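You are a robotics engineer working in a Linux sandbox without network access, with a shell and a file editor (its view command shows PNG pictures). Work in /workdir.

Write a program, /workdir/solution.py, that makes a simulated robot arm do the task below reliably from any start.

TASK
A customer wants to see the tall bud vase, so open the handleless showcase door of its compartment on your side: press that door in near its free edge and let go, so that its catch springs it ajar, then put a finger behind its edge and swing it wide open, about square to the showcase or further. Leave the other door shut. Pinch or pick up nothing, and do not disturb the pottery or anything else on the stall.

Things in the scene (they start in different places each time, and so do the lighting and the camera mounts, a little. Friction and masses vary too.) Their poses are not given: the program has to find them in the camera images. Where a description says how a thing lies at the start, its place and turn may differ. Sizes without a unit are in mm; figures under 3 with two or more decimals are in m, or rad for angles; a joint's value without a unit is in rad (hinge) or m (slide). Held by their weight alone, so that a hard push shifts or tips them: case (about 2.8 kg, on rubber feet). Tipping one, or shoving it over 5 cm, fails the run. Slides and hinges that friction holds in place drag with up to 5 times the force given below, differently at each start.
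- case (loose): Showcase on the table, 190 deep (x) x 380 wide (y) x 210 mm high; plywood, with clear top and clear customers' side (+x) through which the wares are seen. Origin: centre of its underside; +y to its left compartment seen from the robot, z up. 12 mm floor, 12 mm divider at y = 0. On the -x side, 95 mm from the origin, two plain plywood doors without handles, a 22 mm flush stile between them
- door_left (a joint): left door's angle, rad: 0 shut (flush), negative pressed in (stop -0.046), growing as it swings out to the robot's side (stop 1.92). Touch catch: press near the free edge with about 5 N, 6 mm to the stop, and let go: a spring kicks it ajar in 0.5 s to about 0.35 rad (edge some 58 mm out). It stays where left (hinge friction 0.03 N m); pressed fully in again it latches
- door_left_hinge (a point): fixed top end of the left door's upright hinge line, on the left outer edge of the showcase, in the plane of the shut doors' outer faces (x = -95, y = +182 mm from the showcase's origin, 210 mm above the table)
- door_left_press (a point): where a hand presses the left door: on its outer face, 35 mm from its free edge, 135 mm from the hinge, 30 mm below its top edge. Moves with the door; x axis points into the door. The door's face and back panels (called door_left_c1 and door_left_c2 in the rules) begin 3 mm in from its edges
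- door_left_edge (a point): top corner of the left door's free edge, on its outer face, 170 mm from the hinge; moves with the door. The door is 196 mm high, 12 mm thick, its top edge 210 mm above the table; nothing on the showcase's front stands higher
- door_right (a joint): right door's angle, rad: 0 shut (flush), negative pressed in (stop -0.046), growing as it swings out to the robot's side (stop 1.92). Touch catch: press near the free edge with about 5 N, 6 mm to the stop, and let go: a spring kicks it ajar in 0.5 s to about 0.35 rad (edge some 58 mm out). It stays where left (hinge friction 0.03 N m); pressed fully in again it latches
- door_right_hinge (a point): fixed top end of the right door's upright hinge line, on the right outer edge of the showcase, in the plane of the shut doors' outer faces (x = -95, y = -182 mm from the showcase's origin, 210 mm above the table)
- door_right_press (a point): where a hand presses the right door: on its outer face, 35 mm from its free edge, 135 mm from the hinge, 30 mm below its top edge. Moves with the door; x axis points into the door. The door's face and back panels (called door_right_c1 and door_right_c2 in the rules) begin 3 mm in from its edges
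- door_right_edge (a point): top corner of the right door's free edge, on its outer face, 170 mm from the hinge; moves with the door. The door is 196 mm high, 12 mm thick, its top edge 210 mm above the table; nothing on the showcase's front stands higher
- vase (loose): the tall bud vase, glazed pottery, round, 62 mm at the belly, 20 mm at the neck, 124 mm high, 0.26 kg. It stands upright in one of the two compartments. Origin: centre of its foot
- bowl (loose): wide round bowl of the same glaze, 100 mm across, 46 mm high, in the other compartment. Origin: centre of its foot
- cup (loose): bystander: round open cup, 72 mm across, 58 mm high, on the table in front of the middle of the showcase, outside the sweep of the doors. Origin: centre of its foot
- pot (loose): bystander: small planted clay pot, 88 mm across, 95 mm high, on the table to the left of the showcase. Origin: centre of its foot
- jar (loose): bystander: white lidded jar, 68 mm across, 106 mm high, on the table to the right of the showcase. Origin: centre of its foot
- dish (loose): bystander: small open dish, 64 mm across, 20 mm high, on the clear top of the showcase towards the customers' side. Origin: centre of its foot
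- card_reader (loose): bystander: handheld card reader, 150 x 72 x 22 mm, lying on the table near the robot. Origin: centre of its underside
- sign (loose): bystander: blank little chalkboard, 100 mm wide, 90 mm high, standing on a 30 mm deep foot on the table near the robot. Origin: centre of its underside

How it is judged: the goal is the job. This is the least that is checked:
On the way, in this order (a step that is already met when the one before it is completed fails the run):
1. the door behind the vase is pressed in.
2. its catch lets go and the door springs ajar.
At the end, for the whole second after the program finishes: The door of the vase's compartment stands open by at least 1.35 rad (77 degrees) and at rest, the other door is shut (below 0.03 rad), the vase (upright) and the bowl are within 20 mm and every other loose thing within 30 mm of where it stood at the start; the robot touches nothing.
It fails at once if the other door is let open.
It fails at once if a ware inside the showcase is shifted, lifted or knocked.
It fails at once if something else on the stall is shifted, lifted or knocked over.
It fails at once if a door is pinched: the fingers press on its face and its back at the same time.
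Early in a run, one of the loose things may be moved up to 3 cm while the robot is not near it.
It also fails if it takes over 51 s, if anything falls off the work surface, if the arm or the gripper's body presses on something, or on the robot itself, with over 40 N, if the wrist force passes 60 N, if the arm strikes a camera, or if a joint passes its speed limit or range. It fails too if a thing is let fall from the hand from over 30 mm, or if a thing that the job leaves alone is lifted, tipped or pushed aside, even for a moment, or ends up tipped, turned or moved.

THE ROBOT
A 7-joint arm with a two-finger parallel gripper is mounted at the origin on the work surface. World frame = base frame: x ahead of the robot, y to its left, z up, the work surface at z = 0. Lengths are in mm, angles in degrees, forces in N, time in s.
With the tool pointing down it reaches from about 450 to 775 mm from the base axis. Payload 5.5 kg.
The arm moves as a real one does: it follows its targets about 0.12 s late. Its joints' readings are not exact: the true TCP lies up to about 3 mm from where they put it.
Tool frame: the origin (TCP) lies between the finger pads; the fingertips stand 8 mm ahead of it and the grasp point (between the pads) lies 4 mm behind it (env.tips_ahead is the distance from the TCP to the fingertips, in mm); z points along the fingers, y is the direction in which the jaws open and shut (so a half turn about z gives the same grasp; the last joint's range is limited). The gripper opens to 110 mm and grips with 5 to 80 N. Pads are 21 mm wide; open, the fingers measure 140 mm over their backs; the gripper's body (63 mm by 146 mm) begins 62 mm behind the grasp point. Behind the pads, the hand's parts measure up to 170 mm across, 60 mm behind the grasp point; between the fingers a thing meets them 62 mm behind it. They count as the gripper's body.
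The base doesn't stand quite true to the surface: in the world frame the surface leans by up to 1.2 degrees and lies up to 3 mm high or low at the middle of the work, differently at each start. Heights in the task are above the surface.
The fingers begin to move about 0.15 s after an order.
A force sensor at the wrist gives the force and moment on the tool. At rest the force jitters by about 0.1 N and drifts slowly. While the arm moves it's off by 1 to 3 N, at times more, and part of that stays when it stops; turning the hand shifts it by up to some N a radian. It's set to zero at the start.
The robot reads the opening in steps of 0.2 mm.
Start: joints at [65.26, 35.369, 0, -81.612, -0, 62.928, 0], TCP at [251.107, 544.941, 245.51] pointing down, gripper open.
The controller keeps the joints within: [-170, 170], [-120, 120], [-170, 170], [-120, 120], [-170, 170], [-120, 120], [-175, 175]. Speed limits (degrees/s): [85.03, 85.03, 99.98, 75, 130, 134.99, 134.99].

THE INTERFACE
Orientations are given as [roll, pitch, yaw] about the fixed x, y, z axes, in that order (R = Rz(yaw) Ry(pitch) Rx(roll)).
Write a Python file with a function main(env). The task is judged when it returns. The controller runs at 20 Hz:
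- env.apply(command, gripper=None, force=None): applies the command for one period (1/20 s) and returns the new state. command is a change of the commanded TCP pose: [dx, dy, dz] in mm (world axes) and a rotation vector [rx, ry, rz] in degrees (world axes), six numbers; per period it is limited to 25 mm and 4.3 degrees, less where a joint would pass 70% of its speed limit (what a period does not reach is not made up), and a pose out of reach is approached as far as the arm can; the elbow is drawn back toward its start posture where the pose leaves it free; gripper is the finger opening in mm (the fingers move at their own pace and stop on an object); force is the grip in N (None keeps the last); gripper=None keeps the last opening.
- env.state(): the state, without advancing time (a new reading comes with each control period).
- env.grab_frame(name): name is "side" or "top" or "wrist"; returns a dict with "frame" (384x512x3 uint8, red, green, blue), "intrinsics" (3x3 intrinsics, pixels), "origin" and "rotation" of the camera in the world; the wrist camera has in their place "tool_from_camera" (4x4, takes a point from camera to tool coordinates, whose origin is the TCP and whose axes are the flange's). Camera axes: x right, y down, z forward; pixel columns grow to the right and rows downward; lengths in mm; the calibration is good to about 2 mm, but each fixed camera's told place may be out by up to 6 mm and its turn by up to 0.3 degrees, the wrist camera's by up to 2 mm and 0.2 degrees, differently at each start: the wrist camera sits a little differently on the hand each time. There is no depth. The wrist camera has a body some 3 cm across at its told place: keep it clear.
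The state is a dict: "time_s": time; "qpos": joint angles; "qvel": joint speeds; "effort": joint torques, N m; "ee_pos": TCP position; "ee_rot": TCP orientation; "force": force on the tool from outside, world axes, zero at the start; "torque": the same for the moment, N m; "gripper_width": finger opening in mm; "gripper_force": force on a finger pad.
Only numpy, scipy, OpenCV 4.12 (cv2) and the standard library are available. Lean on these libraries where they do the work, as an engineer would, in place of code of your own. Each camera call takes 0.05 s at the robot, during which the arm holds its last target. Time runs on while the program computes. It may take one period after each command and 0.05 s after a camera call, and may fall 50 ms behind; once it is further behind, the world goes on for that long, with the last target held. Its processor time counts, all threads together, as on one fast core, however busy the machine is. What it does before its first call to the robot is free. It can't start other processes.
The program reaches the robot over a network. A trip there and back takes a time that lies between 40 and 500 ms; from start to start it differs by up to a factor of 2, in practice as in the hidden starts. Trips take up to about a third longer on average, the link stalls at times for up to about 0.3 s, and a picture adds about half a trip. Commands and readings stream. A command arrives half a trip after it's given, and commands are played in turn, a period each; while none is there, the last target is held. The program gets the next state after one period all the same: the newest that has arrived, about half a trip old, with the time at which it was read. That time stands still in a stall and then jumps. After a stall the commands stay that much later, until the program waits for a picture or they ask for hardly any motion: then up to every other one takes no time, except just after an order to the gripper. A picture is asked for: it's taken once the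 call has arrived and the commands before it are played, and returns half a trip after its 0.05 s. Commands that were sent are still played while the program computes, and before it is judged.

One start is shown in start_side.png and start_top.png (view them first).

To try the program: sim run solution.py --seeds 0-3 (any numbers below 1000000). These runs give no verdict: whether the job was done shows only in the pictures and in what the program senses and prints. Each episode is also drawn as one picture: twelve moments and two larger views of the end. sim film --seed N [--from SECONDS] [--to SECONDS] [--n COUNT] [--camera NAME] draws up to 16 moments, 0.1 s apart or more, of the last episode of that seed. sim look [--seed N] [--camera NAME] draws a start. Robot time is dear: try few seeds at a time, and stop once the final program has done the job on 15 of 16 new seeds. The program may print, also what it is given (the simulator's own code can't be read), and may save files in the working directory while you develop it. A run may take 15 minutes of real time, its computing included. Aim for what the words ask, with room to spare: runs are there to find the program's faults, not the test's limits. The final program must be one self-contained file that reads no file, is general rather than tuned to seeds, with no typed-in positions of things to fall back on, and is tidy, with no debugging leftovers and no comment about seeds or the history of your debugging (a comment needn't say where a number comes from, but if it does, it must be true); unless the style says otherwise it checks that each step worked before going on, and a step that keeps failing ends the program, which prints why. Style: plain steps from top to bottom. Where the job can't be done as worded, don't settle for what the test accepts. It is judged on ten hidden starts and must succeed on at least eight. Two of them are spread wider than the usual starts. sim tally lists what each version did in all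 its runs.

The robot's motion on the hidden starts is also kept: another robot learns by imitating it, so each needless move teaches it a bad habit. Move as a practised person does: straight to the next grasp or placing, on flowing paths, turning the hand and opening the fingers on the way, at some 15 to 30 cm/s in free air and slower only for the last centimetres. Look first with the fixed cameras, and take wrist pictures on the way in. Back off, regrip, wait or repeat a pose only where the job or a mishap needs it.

View /workdir/start_side.png

View /workdir/start_top.png

```bash
cd /workdir; ls -la; sim --help; sim run --help; sim look --help; sim film --help; python3 -c "import numpy,scipy,cv2;print(numpy.__version__,scipy.__version__,cv2.__version__)"; nproc
```

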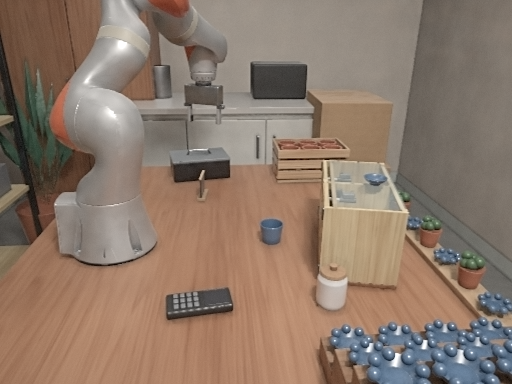

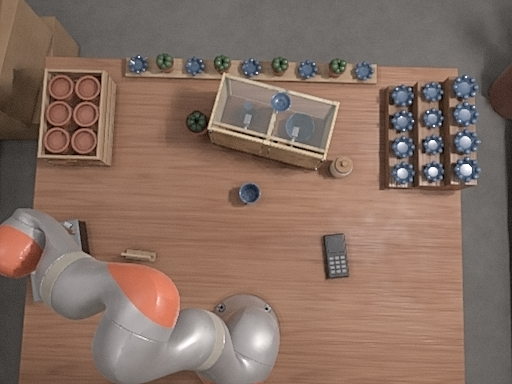

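```text
total 552
drwxr-xr-x  3 agent agent   4096 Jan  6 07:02 .
drwxr-xr-x 23 root  root    4096 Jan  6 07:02 ..
drwxr-xr-x  2 agent agent   4096 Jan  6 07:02 pics
-rw-r--r--  1 agent agent 260908 Jan  1  1970 start_side.png
-rw-r--r--  1 agent agent 287303 Jan  1  1970 start_top.png
usage: sim [-h] {run,look,film,tally} ...

positional arguments:
  {run,look,film,tally}

options:
  -h, --help            show this help message and exit
usage: sim run [-h] [--seeds SEEDS] [--film] program

positional arguments:
  program

options:
  -h, --help     show this help message and exit
  --seeds SEEDS
  --film
usage: sim look [-h] [--seed SEED] [--camera CAMERA]

options:
  -h, --help       show this help message and exit
  --seed SEED
  --camera CAMERA
usage: sim film [-h] [--seed SEED] [--from START] [--to STOP] [--n N]
                [--camera CAMERA]

options:
  -h, --help       show this help message and exit
  --seed SEED
  --from START
  --to STOP
  --n N
  --camera CAMERA
2.3.5 1.16.1 4.12.0
4
```

```bash
cd /workdir; mkdir -p d; cat > grab.py <<'E'
import numpy as np, pickle, time, os
def main(env):
    s=env.state(); print(s, env.tips_ahead, [a for a in dir(env) if not a.startswith('_')])
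    out={'s':s}
    for n in ('top','side','wrist'):
        out[n]=env.grab_frame(n); print(n, env.state()['time_s'], {k:np.round(v,3).tolist() for k,v in out[n].items() if k!='frame'})
    k=len(os.listdir('/workdir/d'))
    pickle.dump(out,open('/workdir/d/g%d.pkl'%k,'wb'))
E
time sim run grab.py --seeds 0-1; ls d pics; sim look --seed 2; sim look --seed 2 --camera top; sim tally
```

```text
seed 0: ran (1.67 s)
  peaks (forces smoothed over 0.04 s; joint_speed as a share of its limit): {'wrist_N': 0.03, 'joint_speed': 0.0}
  printed:
    {'time_s': 0.0, 'qpos': array([ 6.52595904e+01,  3.53685338e+01,  5.73726245e-04, -8.16119725e+01,
           -8.61305910e-06,  6.29272345e+01,  5.50431802e-04]), 'qvel': array([-0.03334225, -0.02734722, -0.04097057, -0.00765061,  0.02275744,
            0.04094284,  0.00928421]), 'effort': array([-3.43694246e-01, -6.05575769e+01, -6.67452619e-01,  2.45154945e+01,
           -6.53184981e-01,  4.78678089e-02,  2.33955836e-02]), 'ee_pos': array([251.10716087, 544.94663027, 245.51266624]), 'ee_rot': array([ 1.79999675e+02,  9.22592396e-02, -1.14740489e+02]), 'force': array([0., 0., 0.]), 'torque': array([-0.00292537, -0.00189223, -0.00440021]), 'gripper_force': 0.0, 'gripper_width': 110.594} 8.0 ['Unreachable', 'apply', 'grab_frame', 'state', 'tips_ahead']
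    top 0.1083 {'intrinsics': [[492.515, 0.0, 246.131], [0.0, 492.515, 192.948], [0.0, 0.0, 1.0]], 'origin': [263.153, -31.691, 1691.348], 'rotation': [-173.273, 0.581, -90.421]}
    side 0.225 {'intrinsics': [[398.166, 0.0, 256.834], [0.0, 398.166, 193.682], [0.0, 0.0, 1.0]], 'origin': [311.001, -1074.597, 549.506], 'rotation': [-110.824, -0.396, -7.273]}
    wrist 0.35 {'intrinsics': [[267.077, 0.0, 256.362], [0.0, 267.077, 188.333], [0.0, 0.0, 1.0]], 'tool_from_camera': [[-0.0, 0.962, 0.273, -69.486], [-1.0, -0.0, -0.001, -4.566], [-0.001, -0.273, 0.962, -128.779], [0.0, 0.0, 0.0, 1.0]]}
seed 1: ran (1.64 s)
  peaks (forces smoothed over 0.04 s; joint_speed as a share of its limit): {'wrist_N': 0.03, 'joint_speed': 0.0}
  printed:
    {'time_s': 0.0, 'qpos': array([ 6.52599509e+01,  3.53688572e+01,  6.39735441e-05, -8.16123308e+01,
            1.01231080e-04,  6.29281711e+01, -1.48182936e-04]), 'qvel': array([-0.03077808, -0.00340453,  0.04647541,  0.04259524,  0.02879568,
            0.03578541,  0.02357625]), 'effort': array([-9.19942274e-01, -5.99194366e+01, -9.24010760e-01,  2.48301515e+01,
           -6.65377687e-01, -3.22016360e-03,  2.30169961e-02]), 'ee_pos': array([251.10444238, 544.93906652, 245.50704019]), 'ee_rot': array([ 1.79999873e+02,  9.06409872e-02, -1.14739895e+02]), 'force': array([0., 0., 0.]), 'torque': array([ 0.00434218, -0.0099347 ,  0.00293928]), 'gripper_force': 0.0, 'gripper_width': 110.594} 8.0 ['Unreachable', 'apply', 'grab_frame', 'state', 'tips_ahead']
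    top 0.1 {'intrinsics': [[492.515, 0.0, 246.131], [0.0, 492.515, 192.948], [0.0, 0.0, 1.0]], 'origin': [273.412, -0.414, 1712.701], 'rotation': [-173.825, 0.169, -91.152]}
    side 0.2083 {'intrinsics': [[398.166, 0.0, 256.834], [0.0, 398.166, 193.682], [0.0, 0.0, 1.0]], 'origin': [319.899, -1053.455, 576.135], 'rotation': [-112.508, 2.425, -7.995]}
    wrist 0.3167 {'intrinsics': [[267.077, 0.0, 256.362], [0.0, 267.077, 188.333], [0.0, 0.0, 1.0]], 'tool_from_camera': [[-0.0, 0.962, 0.273, -69.486], [-1.0, -0.0, -0.001, -4.564], [-0.001, -0.273, 0.962, -128.779], [0.0, 0.0, 0.0, 1.0]]}
2 run
d:
g0.pkl
g1.pkl

pics:
picture: /workdir/pics/look_1.png
picture: /workdir/pics/look_2.png
version 1, grab.py: 2 runs, on seeds 0-1; peak wrist force 0 N, highest fall 0 mm, largest shift of a thing to be left alone 0 mm
The program as it stands hasn't run.

real	0m5.417s
user	0m0.031s
sys	0m0.009s
```

```bash
cd /workdir; sim run grab.py --seeds 2-7 | grep -E "seed|top|side"; cat > v.py <<'E'
import pickle,cv2,numpy as np
ims=[];sd=[]
for k in range(8):
    g=pickle.load(open(f'd/g{k}.pkl','rb'))
    ims.append(cv2.resize(g['top']['frame'][30:230,150:400,::-1],None,fx=2,fy=2,interpolation=cv2.INTER_CUBIC))
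    sd.append(cv2.resize(g['side']['frame'][120:320,230:480,::-1],None,fx=2,fy=2,interpolation=cv2.INTER_CUBIC))
cv2.imwrite('t.png',np.vstack([np.hstack(ims[:4]),np.hstack(ims[4:])]))
cv2.imwrite('s.png',np.vstack([np.hstack(sd[:4]),np.hstack(sd[4:])]))
cv2.imwrite('w.png',g['wrist']['frame'][:,:,::-1])
E
python3 v.py; ls pics
```

View /workdir/t.png

View /workdir/s.png

View /workdir/w.png

```text
seed 2: ran (1.64 s)
    top 0.1 {'intrinsics': [[492.515, 0.0, 246.131], [0.0, 492.515, 192.948], [0.0, 0.0, 1.0]], 'origin': [250.455, -9.128, 1714.032], 'rotation': [-172.799, -0.351, -89.169]}
    side 0.2083 {'intrinsics': [[398.166, 0.0, 256.834], [0.0, 398.166, 193.682], [0.0, 0.0, 1.0]], 'origin': [304.593, -1058.296, 579.205], 'rotation': [-112.768, -0.808, -7.969]}
seed 3: ran (1.73 s)
    top 0.1083 {'intrinsics': [[492.515, 0.0, 246.131], [0.0, 492.515, 192.948], [0.0, 0.0, 1.0]], 'origin': [235.505, -11.998, 1710.018], 'rotation': [-173.177, 0.546, -88.656]}
    side 0.2583 {'intrinsics': [[398.166, 0.0, 256.834], [0.0, 398.166, 193.682], [0.0, 0.0, 1.0]], 'origin': [279.374, -1047.745, 547.954], 'rotation': [-111.11, -1.659, -7.777]}
seed 4: ran (1.75 s)
    top 0.1167 {'intrinsics': [[492.515, 0.0, 246.131], [0.0, 492.515, 192.948], [0.0, 0.0, 1.0]], 'origin': [266.28, -9.339, 1718.409], 'rotation': [-173.434, 0.376, -89.319]}
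    side 0.2667 {'intrinsics': [[398.166, 0.0, 256.834], [0.0, 398.166, 193.682], [0.0, 0.0, 1.0]], 'origin': [332.984, -1079.137, 595.668], 'rotation': [-112.564, 0.603, -5.029]}
seed 5: ran (1.81 s)
    top 0.0917 {'intrinsics': [[492.515, 0.0, 246.131], [0.0, 492.515, 192.948], [0.0, 0.0, 1.0]], 'origin': [255.643, -19.674, 1700.121], 'rotation': [-173.464, 0.294, -90.925]}
    side 0.3833 {'intrinsics': [[398.166, 0.0, 256.834], [0.0, 398.166, 193.682], [0.0, 0.0, 1.0]], 'origin': [293.615, -1067.171, 559.533], 'rotation': [-110.325, 1.54, -8.237]}
seed 6: ran (1.74 s)
    top 0.1083 {'intrinsics': [[492.515, 0.0, 246.131], [0.0, 492.515, 192.948], [0.0, 0.0, 1.0]], 'origin': [306.488, -22.377, 1707.734], 'rotation': [-174.725, 0.001, -89.271]}
    side 0.2667 {'intrinsics': [[398.166, 0.0, 256.834], [0.0, 398.166, 193.682], [0.0, 0.0, 1.0]], 'origin': [319.131, -1069.845, 572.385], 'rotation': [-110.986, -0.841, -5.934]}
seed 7: ran (1.64 s)
    top 0.1 {'intrinsics': [[492.515, 0.0, 246.131], [0.0, 492.515, 192.948], [0.0, 0.0, 1.0]], 'origin': [225.993, -39.218, 1693.044], 'rotation': [-172.082, 1.394, -88.289]}
    side 0.2083 {'intrinsics': [[398.166, 0.0, 256.834], [0.0, 398.166, 193.682], [0.0, 0.0, 1.0]], 'origin': [287.027, -1081.943, 561.706], 'rotation': [-111.589, 1.176, -7.628]}
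look_1.png
look_2.png
```

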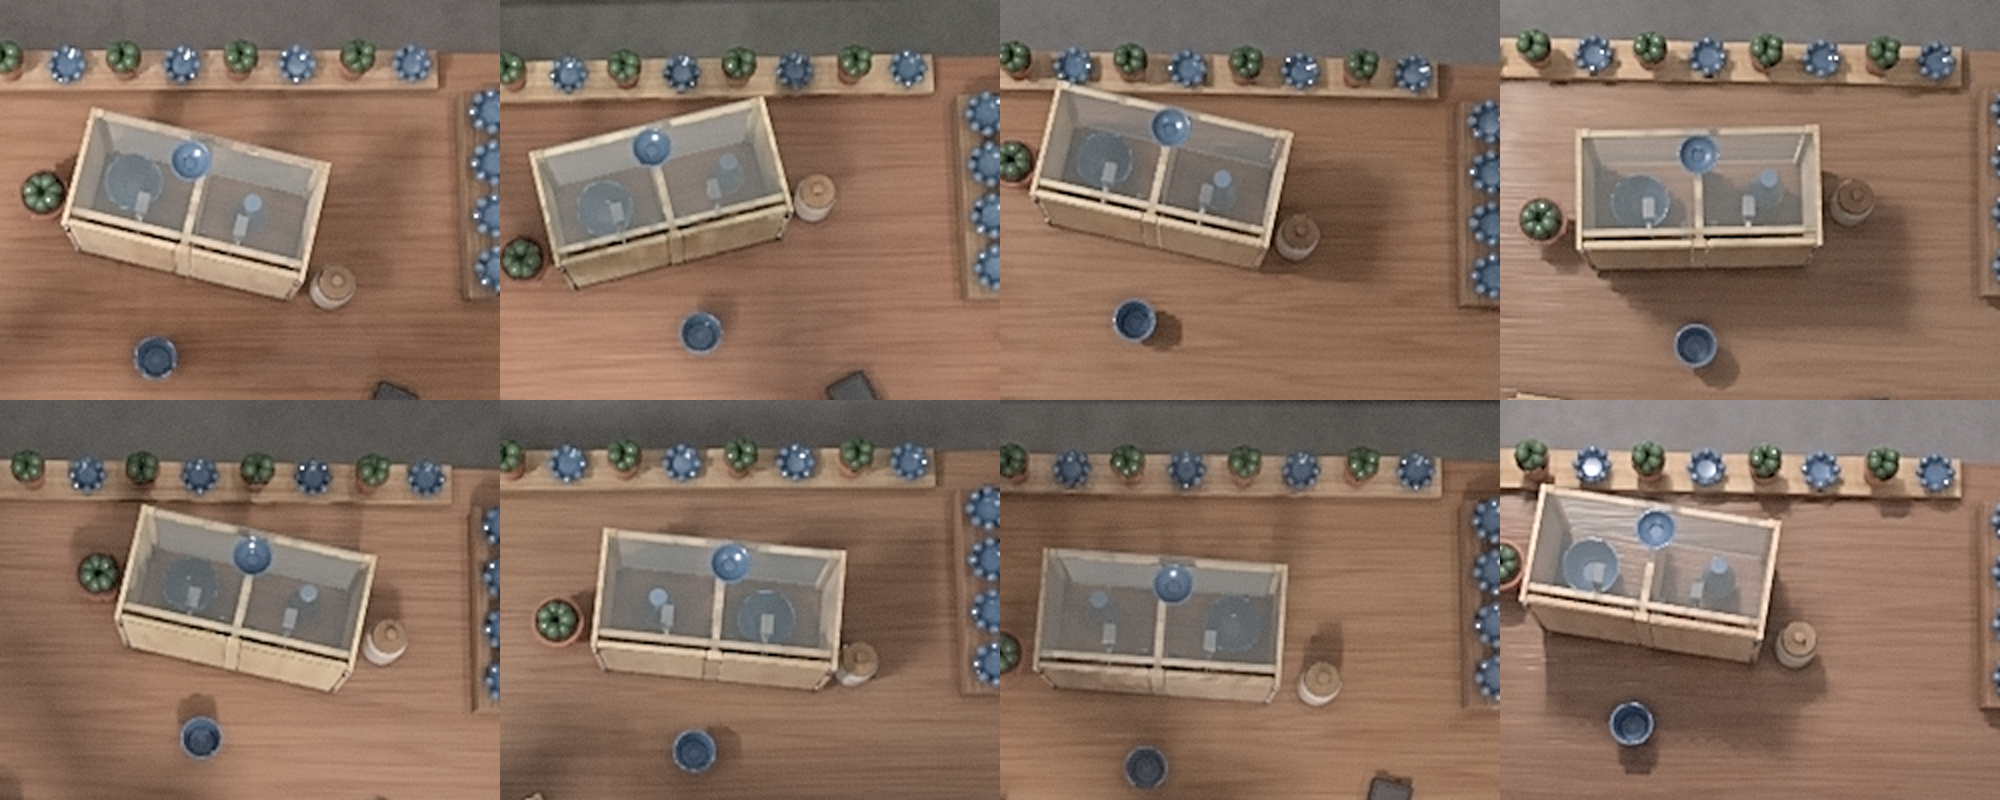

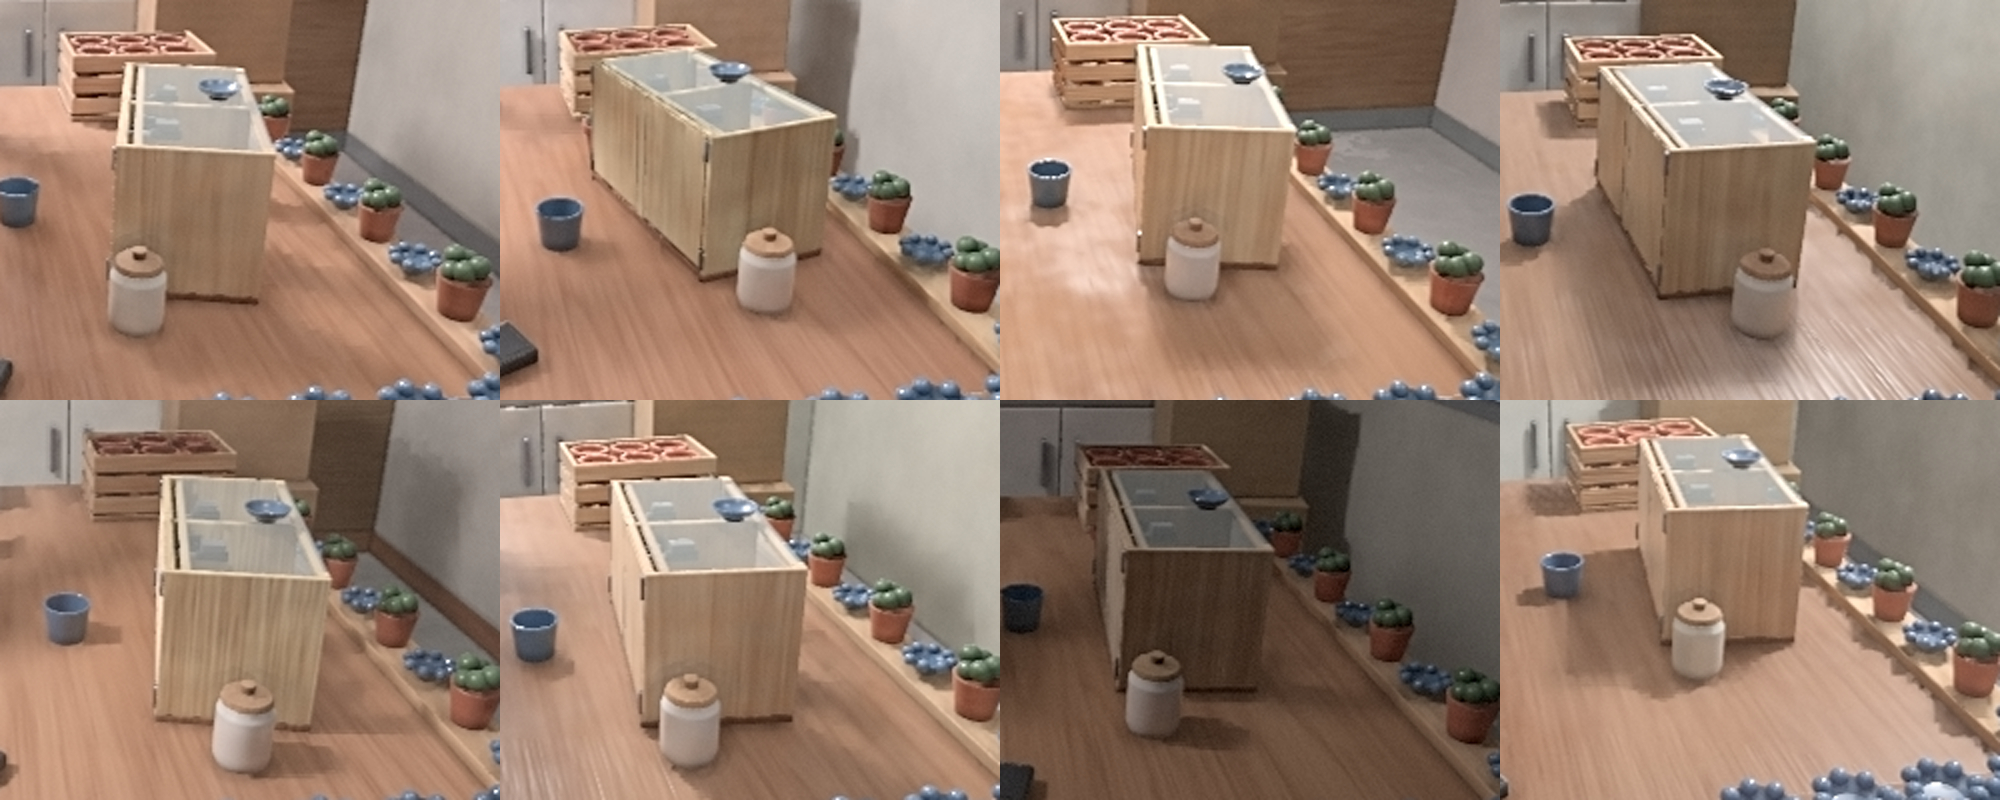

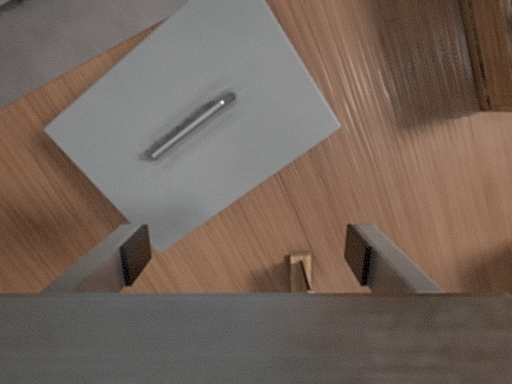

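```bash
cd /workdir; cat > v.py <<'E'
import pickle,cv2,numpy as np
from scipy.spatial.transform import Rotation as Ro
ims=[]
for k in range(8):
    g=pickle.load(open(f'd/g{k}.pkl','rb'))['top']
    K=np.array(g['intrinsics']);R=Ro.from_euler('xyz',g['rotation'],degrees=True).as_matrix();o=np.array(g['origin'])
    X,Y=np.meshgrid(np.arange(900,450,-1.),np.arange(330,-330,-1.),indexing='ij')
    P=(np.stack([X,Y,0*X+210],-1)-o)@R@K.T
    im=cv2.remap(g['frame'],(P[...,0]/P[...,2]).astype('f4'),(P[...,1]/P[...,2]).astype('f4'),cv2.INTER_CUBIC)[:,:,::-1].copy()
    ims.append(im)
ims.append(im*0)
cv2.imwrite('t.png',np.vstack([np.hstack(ims[i:i+3]) for i in (0,3,6)]))
g=pickle.load(open(f'd/g3.pkl','rb'))
cv2.imwrite('s.png',cv2.resize(g['side']['frame'][40:170,130:280,::-1],None,fx=6,fy=6,interpolation=cv2.INTER_CUBIC))
E
python3 v.py
```

View /workdir/t.png

View /workdir/s.png

View /workdir/pics/look_1.png

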